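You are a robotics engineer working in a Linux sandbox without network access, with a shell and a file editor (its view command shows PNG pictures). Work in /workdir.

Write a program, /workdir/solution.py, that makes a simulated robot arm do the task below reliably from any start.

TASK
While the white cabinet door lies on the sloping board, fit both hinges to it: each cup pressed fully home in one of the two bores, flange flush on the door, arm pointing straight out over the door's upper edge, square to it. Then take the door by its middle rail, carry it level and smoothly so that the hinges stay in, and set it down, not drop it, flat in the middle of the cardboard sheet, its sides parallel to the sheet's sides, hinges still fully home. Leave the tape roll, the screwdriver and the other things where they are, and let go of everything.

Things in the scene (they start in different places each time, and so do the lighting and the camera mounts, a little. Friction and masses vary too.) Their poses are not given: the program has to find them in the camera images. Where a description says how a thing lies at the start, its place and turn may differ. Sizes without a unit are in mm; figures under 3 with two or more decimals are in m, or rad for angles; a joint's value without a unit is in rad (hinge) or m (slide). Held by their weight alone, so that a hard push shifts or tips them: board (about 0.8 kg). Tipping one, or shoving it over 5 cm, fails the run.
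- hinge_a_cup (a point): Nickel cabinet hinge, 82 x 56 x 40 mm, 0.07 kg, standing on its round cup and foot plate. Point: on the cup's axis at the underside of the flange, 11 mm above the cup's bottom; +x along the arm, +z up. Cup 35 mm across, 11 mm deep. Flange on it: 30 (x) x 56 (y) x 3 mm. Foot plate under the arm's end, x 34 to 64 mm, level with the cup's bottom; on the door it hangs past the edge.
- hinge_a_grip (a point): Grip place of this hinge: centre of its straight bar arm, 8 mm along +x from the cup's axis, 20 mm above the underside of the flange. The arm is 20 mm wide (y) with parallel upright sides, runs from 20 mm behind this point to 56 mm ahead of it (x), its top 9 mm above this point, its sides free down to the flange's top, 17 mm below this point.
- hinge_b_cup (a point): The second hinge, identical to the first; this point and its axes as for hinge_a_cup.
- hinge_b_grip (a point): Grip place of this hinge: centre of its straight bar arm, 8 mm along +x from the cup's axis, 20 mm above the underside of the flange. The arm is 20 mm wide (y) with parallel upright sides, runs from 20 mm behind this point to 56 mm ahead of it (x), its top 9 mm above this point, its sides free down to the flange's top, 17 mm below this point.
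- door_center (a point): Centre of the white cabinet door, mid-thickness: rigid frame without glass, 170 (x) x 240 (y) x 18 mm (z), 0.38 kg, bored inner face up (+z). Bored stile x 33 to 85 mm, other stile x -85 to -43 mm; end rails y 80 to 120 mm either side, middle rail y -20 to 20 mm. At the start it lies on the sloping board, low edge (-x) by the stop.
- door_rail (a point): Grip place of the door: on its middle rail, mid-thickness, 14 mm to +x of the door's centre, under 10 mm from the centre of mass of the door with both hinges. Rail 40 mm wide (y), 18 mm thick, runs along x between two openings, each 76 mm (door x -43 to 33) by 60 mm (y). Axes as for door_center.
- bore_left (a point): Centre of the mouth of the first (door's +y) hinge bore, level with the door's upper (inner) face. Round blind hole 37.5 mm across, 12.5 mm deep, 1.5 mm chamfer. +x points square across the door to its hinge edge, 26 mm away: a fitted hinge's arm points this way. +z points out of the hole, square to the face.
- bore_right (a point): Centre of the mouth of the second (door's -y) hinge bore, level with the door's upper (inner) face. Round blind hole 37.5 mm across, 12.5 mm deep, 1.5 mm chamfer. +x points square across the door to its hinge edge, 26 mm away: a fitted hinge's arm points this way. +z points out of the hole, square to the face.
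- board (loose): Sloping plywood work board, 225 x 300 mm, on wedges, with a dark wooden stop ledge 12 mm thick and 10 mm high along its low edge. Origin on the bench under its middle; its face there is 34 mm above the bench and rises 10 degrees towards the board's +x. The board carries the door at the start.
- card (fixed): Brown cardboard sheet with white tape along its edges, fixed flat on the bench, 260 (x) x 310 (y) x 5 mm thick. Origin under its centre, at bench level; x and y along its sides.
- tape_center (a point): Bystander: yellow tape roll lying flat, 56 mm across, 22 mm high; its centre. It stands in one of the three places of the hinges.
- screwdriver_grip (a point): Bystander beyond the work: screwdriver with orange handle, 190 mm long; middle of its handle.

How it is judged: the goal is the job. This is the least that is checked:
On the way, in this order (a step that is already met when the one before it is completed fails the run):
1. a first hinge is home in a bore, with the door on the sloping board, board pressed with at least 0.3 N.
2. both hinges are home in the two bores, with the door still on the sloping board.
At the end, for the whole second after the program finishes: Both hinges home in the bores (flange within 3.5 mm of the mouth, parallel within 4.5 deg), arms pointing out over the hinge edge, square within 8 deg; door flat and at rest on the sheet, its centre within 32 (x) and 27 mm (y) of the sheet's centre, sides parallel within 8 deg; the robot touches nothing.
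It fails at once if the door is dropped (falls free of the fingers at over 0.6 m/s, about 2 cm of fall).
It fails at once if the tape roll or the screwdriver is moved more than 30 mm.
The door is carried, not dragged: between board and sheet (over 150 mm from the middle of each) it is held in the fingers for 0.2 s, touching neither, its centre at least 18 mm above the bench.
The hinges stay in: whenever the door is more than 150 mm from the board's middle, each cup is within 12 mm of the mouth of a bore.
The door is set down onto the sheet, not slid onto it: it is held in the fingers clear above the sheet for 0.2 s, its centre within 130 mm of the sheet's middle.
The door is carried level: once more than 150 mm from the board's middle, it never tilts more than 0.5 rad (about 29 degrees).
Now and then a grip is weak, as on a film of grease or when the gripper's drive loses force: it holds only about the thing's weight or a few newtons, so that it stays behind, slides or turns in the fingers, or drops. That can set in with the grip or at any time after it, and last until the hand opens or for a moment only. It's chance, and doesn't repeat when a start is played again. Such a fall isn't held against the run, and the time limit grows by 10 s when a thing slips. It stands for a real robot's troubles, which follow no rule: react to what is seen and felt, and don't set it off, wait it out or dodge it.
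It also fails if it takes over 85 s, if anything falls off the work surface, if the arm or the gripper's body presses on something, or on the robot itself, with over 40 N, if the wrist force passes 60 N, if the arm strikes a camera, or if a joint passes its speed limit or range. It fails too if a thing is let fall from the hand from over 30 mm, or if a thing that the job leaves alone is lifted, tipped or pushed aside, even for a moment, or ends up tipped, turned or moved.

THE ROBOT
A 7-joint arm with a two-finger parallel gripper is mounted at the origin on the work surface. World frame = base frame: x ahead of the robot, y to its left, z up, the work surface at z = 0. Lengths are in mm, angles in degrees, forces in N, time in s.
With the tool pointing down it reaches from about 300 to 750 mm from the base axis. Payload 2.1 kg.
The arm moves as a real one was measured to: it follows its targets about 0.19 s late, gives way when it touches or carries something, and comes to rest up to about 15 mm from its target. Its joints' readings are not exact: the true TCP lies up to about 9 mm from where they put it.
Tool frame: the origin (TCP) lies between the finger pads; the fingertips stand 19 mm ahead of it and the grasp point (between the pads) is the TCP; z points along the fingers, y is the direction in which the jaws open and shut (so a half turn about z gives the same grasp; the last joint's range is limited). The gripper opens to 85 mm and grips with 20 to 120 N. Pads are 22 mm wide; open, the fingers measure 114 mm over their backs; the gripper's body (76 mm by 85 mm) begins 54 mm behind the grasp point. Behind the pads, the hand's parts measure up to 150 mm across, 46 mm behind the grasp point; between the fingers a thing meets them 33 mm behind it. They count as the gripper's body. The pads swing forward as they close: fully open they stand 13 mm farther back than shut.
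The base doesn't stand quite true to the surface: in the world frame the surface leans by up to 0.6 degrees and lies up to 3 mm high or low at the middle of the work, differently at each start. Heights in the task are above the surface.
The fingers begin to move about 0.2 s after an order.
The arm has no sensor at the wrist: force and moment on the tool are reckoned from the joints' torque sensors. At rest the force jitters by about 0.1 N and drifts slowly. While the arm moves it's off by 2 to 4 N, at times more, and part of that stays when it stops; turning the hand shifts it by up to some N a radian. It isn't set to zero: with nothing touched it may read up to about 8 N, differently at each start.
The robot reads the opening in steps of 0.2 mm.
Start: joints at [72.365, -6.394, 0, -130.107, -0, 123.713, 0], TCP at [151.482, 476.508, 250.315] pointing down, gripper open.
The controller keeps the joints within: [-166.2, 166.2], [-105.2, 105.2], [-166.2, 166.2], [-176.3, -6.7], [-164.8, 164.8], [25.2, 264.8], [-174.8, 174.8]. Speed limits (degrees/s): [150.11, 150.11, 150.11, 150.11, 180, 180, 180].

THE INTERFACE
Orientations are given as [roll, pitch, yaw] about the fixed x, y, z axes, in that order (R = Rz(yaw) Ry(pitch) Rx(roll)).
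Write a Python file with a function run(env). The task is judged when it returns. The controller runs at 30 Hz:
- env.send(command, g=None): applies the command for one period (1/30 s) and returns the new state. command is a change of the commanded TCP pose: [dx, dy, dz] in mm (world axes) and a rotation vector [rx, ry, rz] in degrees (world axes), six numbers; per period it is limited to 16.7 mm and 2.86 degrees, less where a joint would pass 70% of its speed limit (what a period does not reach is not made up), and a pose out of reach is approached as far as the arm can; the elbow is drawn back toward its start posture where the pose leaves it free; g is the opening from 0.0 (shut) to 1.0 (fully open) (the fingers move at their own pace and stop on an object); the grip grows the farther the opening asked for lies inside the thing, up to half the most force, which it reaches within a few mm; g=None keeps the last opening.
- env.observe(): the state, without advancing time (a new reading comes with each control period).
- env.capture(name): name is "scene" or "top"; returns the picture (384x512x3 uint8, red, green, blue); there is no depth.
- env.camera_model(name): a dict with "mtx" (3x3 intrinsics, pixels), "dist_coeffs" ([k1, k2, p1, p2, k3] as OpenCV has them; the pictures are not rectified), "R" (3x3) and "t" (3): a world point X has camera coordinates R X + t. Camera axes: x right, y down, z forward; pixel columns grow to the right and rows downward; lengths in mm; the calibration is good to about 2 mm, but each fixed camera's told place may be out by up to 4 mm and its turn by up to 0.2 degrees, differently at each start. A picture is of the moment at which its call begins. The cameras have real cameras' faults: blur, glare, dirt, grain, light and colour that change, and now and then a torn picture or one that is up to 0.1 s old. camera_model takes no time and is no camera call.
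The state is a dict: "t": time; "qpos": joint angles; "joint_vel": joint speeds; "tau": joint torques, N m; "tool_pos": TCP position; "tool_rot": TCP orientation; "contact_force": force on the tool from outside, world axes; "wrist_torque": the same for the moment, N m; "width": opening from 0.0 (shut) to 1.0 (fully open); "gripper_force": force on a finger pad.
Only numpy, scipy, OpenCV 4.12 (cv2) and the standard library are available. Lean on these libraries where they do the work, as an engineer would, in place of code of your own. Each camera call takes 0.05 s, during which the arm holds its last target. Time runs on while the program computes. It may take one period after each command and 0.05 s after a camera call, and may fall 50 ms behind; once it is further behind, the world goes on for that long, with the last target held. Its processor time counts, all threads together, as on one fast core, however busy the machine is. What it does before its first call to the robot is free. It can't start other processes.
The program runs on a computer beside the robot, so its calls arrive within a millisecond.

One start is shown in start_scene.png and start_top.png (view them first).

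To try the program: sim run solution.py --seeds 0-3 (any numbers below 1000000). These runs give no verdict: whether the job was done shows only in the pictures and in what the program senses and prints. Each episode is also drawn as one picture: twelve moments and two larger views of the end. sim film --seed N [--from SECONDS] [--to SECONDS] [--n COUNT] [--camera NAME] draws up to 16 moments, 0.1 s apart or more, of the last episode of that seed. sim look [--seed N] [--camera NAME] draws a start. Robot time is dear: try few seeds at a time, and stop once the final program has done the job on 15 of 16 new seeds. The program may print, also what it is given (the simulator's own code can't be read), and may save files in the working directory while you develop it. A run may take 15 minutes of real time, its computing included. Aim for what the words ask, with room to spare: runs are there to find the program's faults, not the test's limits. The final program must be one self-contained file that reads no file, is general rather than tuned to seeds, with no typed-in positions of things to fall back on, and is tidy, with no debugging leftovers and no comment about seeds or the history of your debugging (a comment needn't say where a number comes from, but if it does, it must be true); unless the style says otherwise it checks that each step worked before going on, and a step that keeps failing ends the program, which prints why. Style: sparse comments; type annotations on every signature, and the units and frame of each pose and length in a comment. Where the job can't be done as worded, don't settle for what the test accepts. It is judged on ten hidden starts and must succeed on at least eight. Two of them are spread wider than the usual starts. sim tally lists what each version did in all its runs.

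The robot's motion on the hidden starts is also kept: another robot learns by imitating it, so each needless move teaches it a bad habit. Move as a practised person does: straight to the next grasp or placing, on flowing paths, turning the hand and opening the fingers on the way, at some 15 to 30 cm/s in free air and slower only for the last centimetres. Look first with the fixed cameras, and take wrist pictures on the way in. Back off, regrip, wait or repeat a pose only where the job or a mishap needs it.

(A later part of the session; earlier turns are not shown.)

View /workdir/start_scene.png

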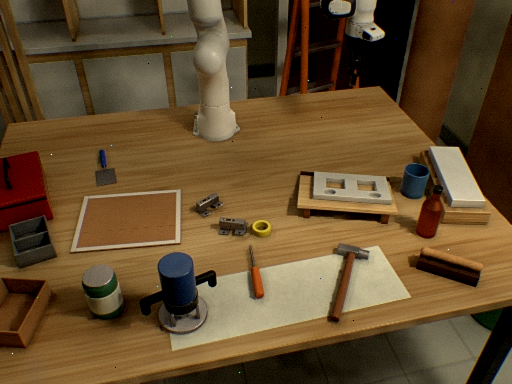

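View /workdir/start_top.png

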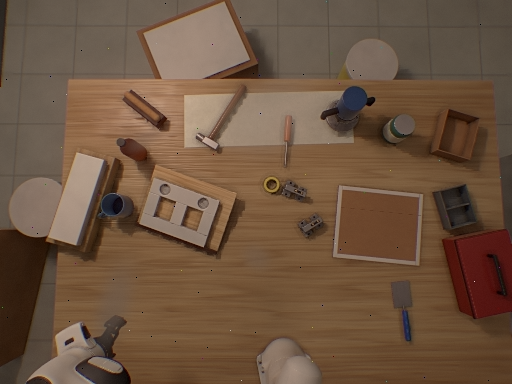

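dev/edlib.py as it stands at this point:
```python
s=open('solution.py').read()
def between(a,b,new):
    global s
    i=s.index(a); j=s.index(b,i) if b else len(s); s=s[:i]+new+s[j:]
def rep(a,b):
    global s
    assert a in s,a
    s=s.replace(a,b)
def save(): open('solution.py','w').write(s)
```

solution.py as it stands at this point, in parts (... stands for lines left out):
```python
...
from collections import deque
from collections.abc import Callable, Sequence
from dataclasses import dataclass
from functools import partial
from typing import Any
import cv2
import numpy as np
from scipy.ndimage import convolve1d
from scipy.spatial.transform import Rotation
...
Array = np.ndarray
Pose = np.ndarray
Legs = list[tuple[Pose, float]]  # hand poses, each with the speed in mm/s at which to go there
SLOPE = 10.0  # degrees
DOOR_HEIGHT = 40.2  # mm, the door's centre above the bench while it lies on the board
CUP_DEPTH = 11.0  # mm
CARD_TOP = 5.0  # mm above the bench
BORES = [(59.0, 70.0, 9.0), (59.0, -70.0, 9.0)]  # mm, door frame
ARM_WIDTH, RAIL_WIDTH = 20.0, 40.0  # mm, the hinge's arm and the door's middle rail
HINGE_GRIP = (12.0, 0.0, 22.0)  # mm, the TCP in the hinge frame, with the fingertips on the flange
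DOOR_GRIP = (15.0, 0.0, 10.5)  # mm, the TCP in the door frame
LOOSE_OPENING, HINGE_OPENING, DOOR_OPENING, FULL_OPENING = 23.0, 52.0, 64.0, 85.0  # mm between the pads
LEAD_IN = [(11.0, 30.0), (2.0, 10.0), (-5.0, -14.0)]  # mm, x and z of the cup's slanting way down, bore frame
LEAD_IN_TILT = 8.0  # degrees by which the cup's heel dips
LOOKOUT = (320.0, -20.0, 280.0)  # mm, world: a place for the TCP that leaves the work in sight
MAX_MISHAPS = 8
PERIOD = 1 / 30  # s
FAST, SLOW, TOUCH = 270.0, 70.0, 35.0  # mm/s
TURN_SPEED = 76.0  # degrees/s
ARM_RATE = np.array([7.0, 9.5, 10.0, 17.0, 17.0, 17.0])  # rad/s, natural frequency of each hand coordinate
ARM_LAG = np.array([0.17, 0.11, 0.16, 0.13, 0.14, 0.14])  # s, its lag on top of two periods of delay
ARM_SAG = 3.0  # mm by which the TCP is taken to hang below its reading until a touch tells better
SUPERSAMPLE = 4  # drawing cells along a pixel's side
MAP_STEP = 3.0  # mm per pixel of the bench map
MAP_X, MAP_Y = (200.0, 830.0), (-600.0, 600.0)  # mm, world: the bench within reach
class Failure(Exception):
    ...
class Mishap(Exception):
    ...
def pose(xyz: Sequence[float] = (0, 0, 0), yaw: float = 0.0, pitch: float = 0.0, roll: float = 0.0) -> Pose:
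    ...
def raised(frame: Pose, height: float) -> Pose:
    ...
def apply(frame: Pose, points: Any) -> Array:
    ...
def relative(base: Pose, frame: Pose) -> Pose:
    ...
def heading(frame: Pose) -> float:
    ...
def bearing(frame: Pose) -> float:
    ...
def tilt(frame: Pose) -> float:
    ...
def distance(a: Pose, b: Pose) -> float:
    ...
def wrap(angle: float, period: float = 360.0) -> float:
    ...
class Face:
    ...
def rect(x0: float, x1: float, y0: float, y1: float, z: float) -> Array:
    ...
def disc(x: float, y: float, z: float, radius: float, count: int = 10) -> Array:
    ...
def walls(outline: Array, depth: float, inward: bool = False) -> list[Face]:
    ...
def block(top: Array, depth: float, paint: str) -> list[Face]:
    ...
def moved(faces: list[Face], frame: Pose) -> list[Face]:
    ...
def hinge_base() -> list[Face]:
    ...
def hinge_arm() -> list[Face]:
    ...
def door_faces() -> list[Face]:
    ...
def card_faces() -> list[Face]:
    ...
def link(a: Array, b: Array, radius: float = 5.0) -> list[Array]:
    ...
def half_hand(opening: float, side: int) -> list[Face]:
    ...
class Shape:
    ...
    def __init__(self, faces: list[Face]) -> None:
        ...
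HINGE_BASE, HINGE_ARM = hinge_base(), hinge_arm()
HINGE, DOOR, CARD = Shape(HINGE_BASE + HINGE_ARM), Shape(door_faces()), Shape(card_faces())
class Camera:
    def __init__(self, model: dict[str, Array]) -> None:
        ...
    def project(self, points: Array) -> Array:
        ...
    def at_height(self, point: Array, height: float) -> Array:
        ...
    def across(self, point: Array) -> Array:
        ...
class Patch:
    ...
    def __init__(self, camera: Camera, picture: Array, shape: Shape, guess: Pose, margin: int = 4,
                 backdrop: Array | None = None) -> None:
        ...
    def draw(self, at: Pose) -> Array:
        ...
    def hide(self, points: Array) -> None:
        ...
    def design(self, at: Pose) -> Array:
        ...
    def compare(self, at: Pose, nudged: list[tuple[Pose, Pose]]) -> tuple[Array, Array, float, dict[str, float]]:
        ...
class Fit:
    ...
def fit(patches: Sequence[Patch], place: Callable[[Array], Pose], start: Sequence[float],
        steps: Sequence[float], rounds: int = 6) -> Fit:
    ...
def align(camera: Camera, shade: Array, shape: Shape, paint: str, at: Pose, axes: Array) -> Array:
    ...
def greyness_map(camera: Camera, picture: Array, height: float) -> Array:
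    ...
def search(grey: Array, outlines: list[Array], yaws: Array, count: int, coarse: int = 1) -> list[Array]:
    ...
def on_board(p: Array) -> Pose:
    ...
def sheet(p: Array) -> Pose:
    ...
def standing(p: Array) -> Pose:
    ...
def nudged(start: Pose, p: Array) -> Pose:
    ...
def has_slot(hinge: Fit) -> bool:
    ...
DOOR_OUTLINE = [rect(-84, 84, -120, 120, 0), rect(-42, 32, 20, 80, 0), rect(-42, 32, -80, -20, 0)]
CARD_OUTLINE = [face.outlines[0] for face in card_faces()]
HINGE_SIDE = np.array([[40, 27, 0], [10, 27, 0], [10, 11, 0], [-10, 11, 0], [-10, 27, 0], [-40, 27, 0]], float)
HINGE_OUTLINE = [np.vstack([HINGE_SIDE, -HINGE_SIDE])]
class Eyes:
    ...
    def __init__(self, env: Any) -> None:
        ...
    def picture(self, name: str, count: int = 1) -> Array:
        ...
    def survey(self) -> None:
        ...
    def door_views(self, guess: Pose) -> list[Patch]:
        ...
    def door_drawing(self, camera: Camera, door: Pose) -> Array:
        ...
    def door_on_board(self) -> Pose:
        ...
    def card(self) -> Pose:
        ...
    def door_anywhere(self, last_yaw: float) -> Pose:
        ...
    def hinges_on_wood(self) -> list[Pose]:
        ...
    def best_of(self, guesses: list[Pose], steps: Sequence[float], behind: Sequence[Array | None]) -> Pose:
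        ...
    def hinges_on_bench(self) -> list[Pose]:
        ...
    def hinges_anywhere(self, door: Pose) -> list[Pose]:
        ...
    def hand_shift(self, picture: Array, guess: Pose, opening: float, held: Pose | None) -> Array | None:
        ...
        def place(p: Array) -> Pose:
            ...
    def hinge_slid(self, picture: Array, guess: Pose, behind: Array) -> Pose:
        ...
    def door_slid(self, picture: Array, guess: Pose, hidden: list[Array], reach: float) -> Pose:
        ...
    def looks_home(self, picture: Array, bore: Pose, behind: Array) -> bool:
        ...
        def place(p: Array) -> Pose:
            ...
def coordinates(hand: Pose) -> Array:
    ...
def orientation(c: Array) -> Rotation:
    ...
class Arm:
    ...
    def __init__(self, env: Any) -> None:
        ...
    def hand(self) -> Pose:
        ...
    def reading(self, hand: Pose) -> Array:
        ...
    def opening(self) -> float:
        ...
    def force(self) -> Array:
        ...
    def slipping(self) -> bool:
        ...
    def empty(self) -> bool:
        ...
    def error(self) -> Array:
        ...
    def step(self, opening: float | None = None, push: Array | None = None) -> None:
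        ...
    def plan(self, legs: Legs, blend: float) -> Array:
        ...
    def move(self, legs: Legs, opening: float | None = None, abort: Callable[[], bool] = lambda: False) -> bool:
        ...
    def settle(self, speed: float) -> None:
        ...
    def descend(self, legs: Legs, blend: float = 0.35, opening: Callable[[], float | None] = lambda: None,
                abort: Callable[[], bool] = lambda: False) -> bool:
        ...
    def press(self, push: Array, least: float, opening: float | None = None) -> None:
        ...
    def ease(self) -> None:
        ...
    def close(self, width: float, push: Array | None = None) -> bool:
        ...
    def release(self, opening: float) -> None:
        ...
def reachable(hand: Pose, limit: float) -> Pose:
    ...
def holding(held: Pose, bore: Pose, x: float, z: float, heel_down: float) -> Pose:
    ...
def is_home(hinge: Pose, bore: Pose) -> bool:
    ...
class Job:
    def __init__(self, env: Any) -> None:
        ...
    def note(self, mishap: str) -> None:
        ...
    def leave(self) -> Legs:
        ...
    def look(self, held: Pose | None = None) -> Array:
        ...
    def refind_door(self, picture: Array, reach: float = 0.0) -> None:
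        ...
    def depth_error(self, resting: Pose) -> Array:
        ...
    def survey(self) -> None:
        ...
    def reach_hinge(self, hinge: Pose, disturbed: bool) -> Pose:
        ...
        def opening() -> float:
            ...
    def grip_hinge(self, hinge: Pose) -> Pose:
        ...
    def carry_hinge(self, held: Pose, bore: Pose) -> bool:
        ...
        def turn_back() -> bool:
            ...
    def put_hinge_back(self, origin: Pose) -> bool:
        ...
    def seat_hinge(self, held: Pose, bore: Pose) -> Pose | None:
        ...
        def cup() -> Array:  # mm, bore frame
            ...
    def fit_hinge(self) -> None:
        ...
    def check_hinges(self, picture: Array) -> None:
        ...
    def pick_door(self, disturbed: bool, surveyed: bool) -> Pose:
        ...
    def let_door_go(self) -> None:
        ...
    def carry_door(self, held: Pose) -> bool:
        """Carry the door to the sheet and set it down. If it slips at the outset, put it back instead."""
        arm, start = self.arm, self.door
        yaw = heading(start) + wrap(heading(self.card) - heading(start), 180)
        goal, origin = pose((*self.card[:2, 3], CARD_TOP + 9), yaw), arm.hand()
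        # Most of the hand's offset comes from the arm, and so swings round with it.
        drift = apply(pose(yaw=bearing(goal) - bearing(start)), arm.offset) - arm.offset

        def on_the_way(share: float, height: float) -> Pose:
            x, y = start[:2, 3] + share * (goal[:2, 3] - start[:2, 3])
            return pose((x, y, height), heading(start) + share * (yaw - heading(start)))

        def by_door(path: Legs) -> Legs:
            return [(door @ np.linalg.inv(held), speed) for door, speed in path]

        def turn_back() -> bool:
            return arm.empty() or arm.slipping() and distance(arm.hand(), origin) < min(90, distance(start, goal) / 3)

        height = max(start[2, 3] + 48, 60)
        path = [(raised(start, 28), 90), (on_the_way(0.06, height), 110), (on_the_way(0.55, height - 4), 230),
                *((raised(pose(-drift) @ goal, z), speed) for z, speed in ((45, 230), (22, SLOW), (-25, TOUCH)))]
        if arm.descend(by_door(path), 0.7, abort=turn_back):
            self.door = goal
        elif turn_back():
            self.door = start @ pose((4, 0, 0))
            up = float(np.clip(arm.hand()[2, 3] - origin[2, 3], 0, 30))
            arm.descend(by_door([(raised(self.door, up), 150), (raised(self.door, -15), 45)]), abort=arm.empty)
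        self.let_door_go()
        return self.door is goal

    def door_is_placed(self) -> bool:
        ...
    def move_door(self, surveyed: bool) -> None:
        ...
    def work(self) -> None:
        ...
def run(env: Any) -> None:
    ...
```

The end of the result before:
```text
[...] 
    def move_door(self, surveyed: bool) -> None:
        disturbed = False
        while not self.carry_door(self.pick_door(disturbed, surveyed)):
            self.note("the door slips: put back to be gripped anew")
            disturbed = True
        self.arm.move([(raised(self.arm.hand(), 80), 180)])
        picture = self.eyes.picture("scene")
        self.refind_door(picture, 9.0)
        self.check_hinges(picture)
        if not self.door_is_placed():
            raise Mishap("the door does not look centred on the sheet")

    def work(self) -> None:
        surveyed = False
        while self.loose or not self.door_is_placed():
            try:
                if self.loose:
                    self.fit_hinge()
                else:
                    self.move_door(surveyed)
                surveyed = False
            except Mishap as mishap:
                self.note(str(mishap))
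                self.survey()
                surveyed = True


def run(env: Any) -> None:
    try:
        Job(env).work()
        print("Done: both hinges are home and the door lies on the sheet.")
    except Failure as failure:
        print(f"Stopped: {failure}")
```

```bash
cd /workdir && cat > dev/ed.py <<'EOF'
from edlib import *
rep('''        if arm.descend(by_door(path), 0.7, abort=turn_back):
            self.door = goal
        elif turn_back():
            self.door = start''','''        arm.descend(by_door(path), 0.7, abort=turn_back)
        self.door = goal
        if turn_back():
            self.door = start''')
save()
EOF
python dev/ed.py; sim run solution.py --seeds 100-103
```

```text
seed 100: ran (33.34 s, 0.88 s of it while the program computed)
  peaks (forces smoothed over 0.04 s; joint_speed as a share of its limit): {'wrist_N': 12.08, 'joint_speed': 0.36}
  printed:
    Done: both hinges are home and the door lies on the sheet.
seed 101: ran (31.97 s, 0.74 s of it while the program computed)
  peaks (forces smoothed over 0.04 s; joint_speed as a share of its limit): {'wrist_N': 11.77, 'joint_speed': 0.39}
  printed:
    Done: both hinges are home and the door lies on the sheet.
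seed 102: ran (31.38 s, 0.82 s of it while the program computed)
  peaks (forces smoothed over 0.04 s; joint_speed as a share of its limit): {'wrist_N': 12.14, 'joint_speed': 0.65}
  printed:
    Done: both hinges are home and the door lies on the sheet.
seed 103: ran (40.18 s, 0.77 s of it while the program computed)
  peaks (forces smoothed over 0.04 s; joint_speed as a share of its limit): {'wrist_N': 10.76, 'joint_speed': 0.61}
  printed:
    16.9 s: the hinge slips: gripping it anew
    17.8 s: the hinge slips: gripping it anew
    19.2 s: the hinge slips: gripping it anew
    Done: both hinges are home and the door lies on the sheet.
seed 100 drawn, picture: /workdir/pics/film_57_100.png
seed 101 drawn, picture: /workdir/pics/film_57_101.png
seed 102 drawn, picture: /workdir/pics/film_57_102.png
seed 103 drawn, picture: /workdir/pics/film_57_103.png
4 run
```

View /workdir/pics/film_57_103.png

```bash
cd /workdir && python -c "
import cv2;print(cv2.imread('pics/film_57_103.png').shape)"; sim film --seed 103 --from 15.5 --to 24 --n 12
```

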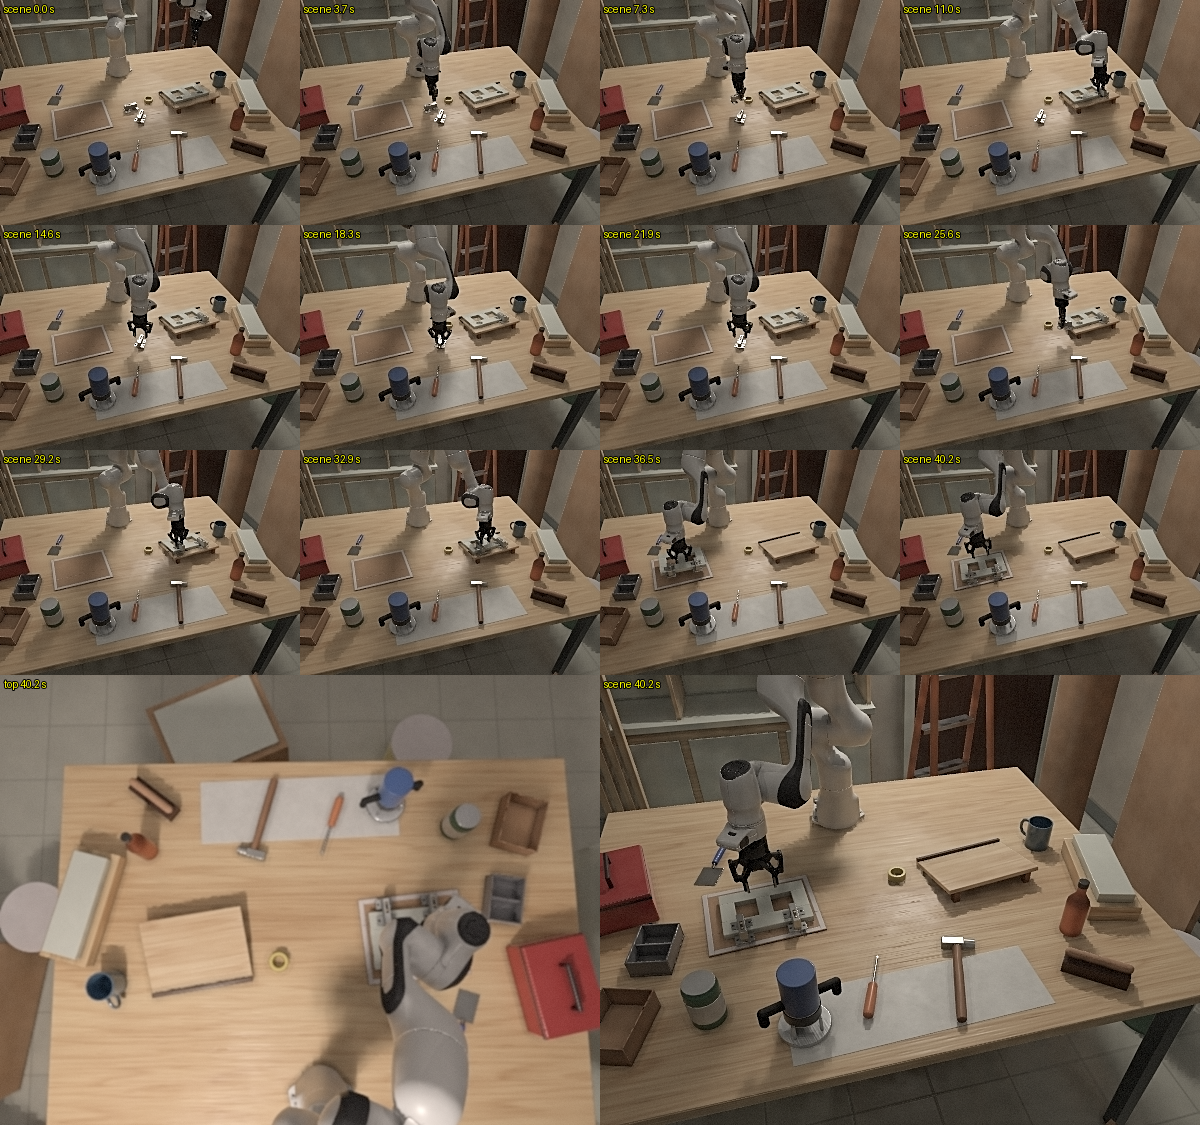

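```text
(1125, 1200, 3)
picture: /workdir/pics/part_1_103.png
```

View /workdir/pics/part_1_103.png

```bash
cd /workdir && cat > dev/ends.py <<'EOF'
import sys,glob,cv2,numpy as np
T=[]
for s in sys.argv[1:]:
    f=max(glob.glob(f'pics/film_*_{s}.png'),key=lambda f:int(f.split('_')[1])); p=cv2.imread(f)
    a=cv2.resize(p[820:1020,640:900],None,fx=2.3,fy=2.3,interpolation=cv2.INTER_CUBIC)
    b=cv2.resize(p[830:1030,320:520],None,fx=2.3,fy=2.3,interpolation=cv2.INTER_CUBIC)[:,:400]
    t=np.hstack([a,b]); cv2.putText(t,s,(5,25),0,0.9,(0,255,255),2); T.append(t)
cv2.imwrite('dev/c.png',np.vstack([np.hstack(T[i:i+2]) for i in range(0,len(T),2)]))
EOF
python dev/ends.py 100 101 102 103
```

View /workdir/dev/c.png

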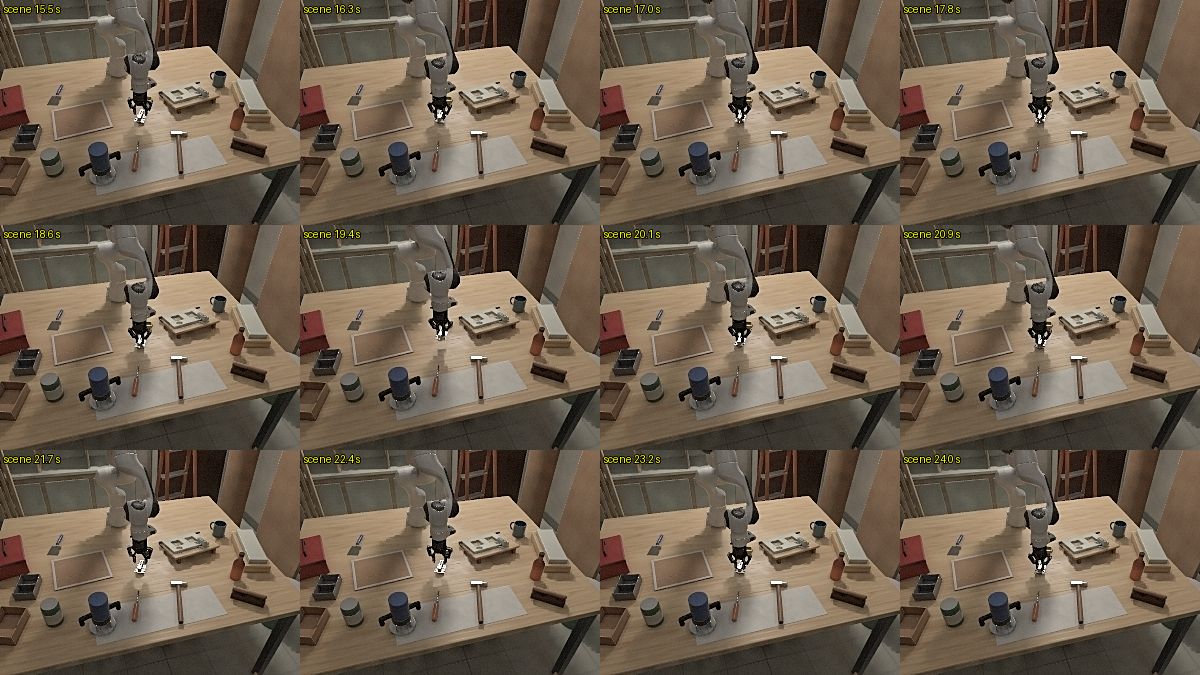

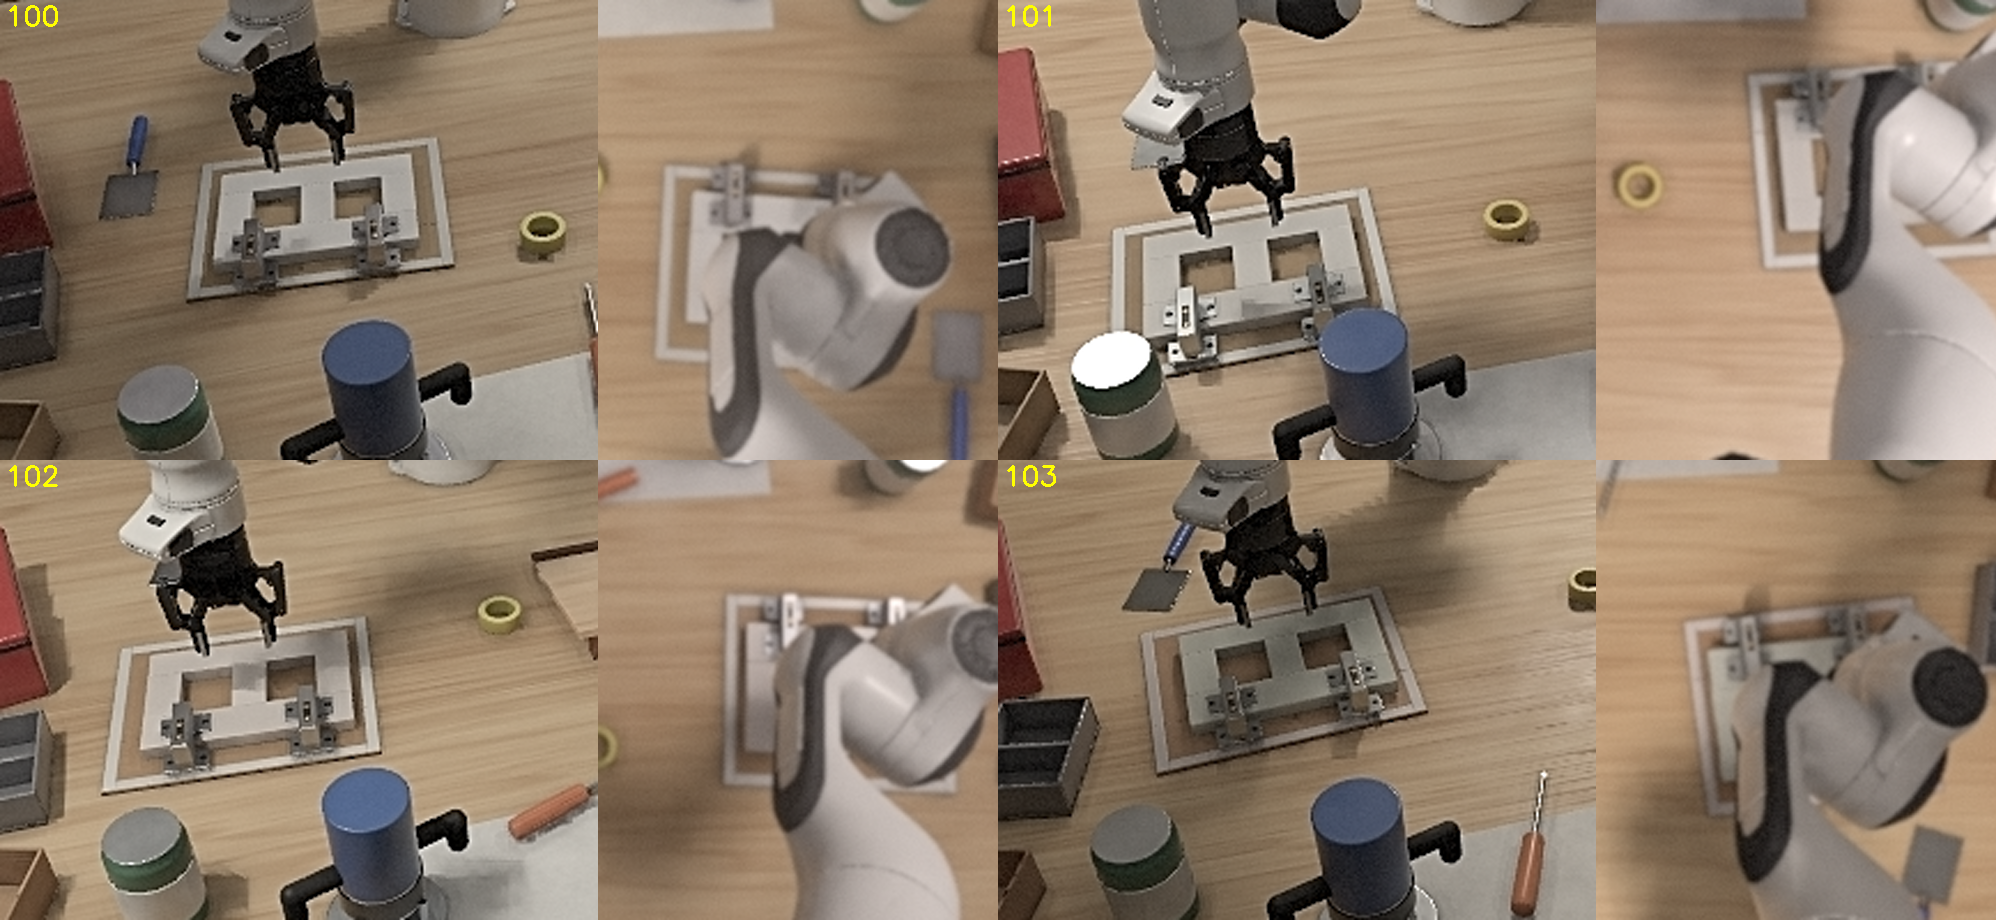

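```bash
cd /workdir && sim run solution.py --seeds 104-107 | grep -v drawn; python dev/ends.py 104 105 106 107
```

View /workdir/dev/c.png

```text
seed 104: ran (32.62 s, 0.82 s of it while the program computed)
  peaks (forces smoothed over 0.04 s; joint_speed as a share of its limit): {'wrist_N': 10.97, 'joint_speed': 0.51}
  printed:
    6.2 s: the hinge slips: gripping it anew
    Done: both hinges are home and the door lies on the sheet.
seed 105: stopped at 85.00 s: out of time (85.0 s, 3.61 s of it while the program computed)
  peaks (forces smoothed over 0.04 s; joint_speed as a share of its limit): {'wrist_N': 42.94, 'joint_speed': 0.61}
  printed:
    31.1 s: a hinge does not look home
    46.0 s: the cup stayed out of the bore
    55.3 s: the cup stayed out of the bore
    64.5 s: the cup stayed out of the bore
    72.5 s: the hinge is neither in the bore nor flat on the door
    82.7 s: the fingers did not close on the hinge's arm
seed 106: ran (32.32 s, 0.75 s of it while the program computed)
  peaks (forces smoothed over 0.04 s; joint_speed as a share of its limit): {'wrist_N': 11.38, 'joint_speed': 0.3}
  printed:
    Done: both hinges are home and the door lies on the sheet.
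seed 107: ran (32.7 s, 0.8 s of it while the program computed)
  peaks (forces smoothed over 0.04 s; joint_speed as a share of its limit): {'wrist_N': 11.0, 'joint_speed': 0.69}
  printed:
    16.9 s: the hinge slips: gripping it anew
    Done: both hinges are home and the door lies on the sheet.
4 run
```

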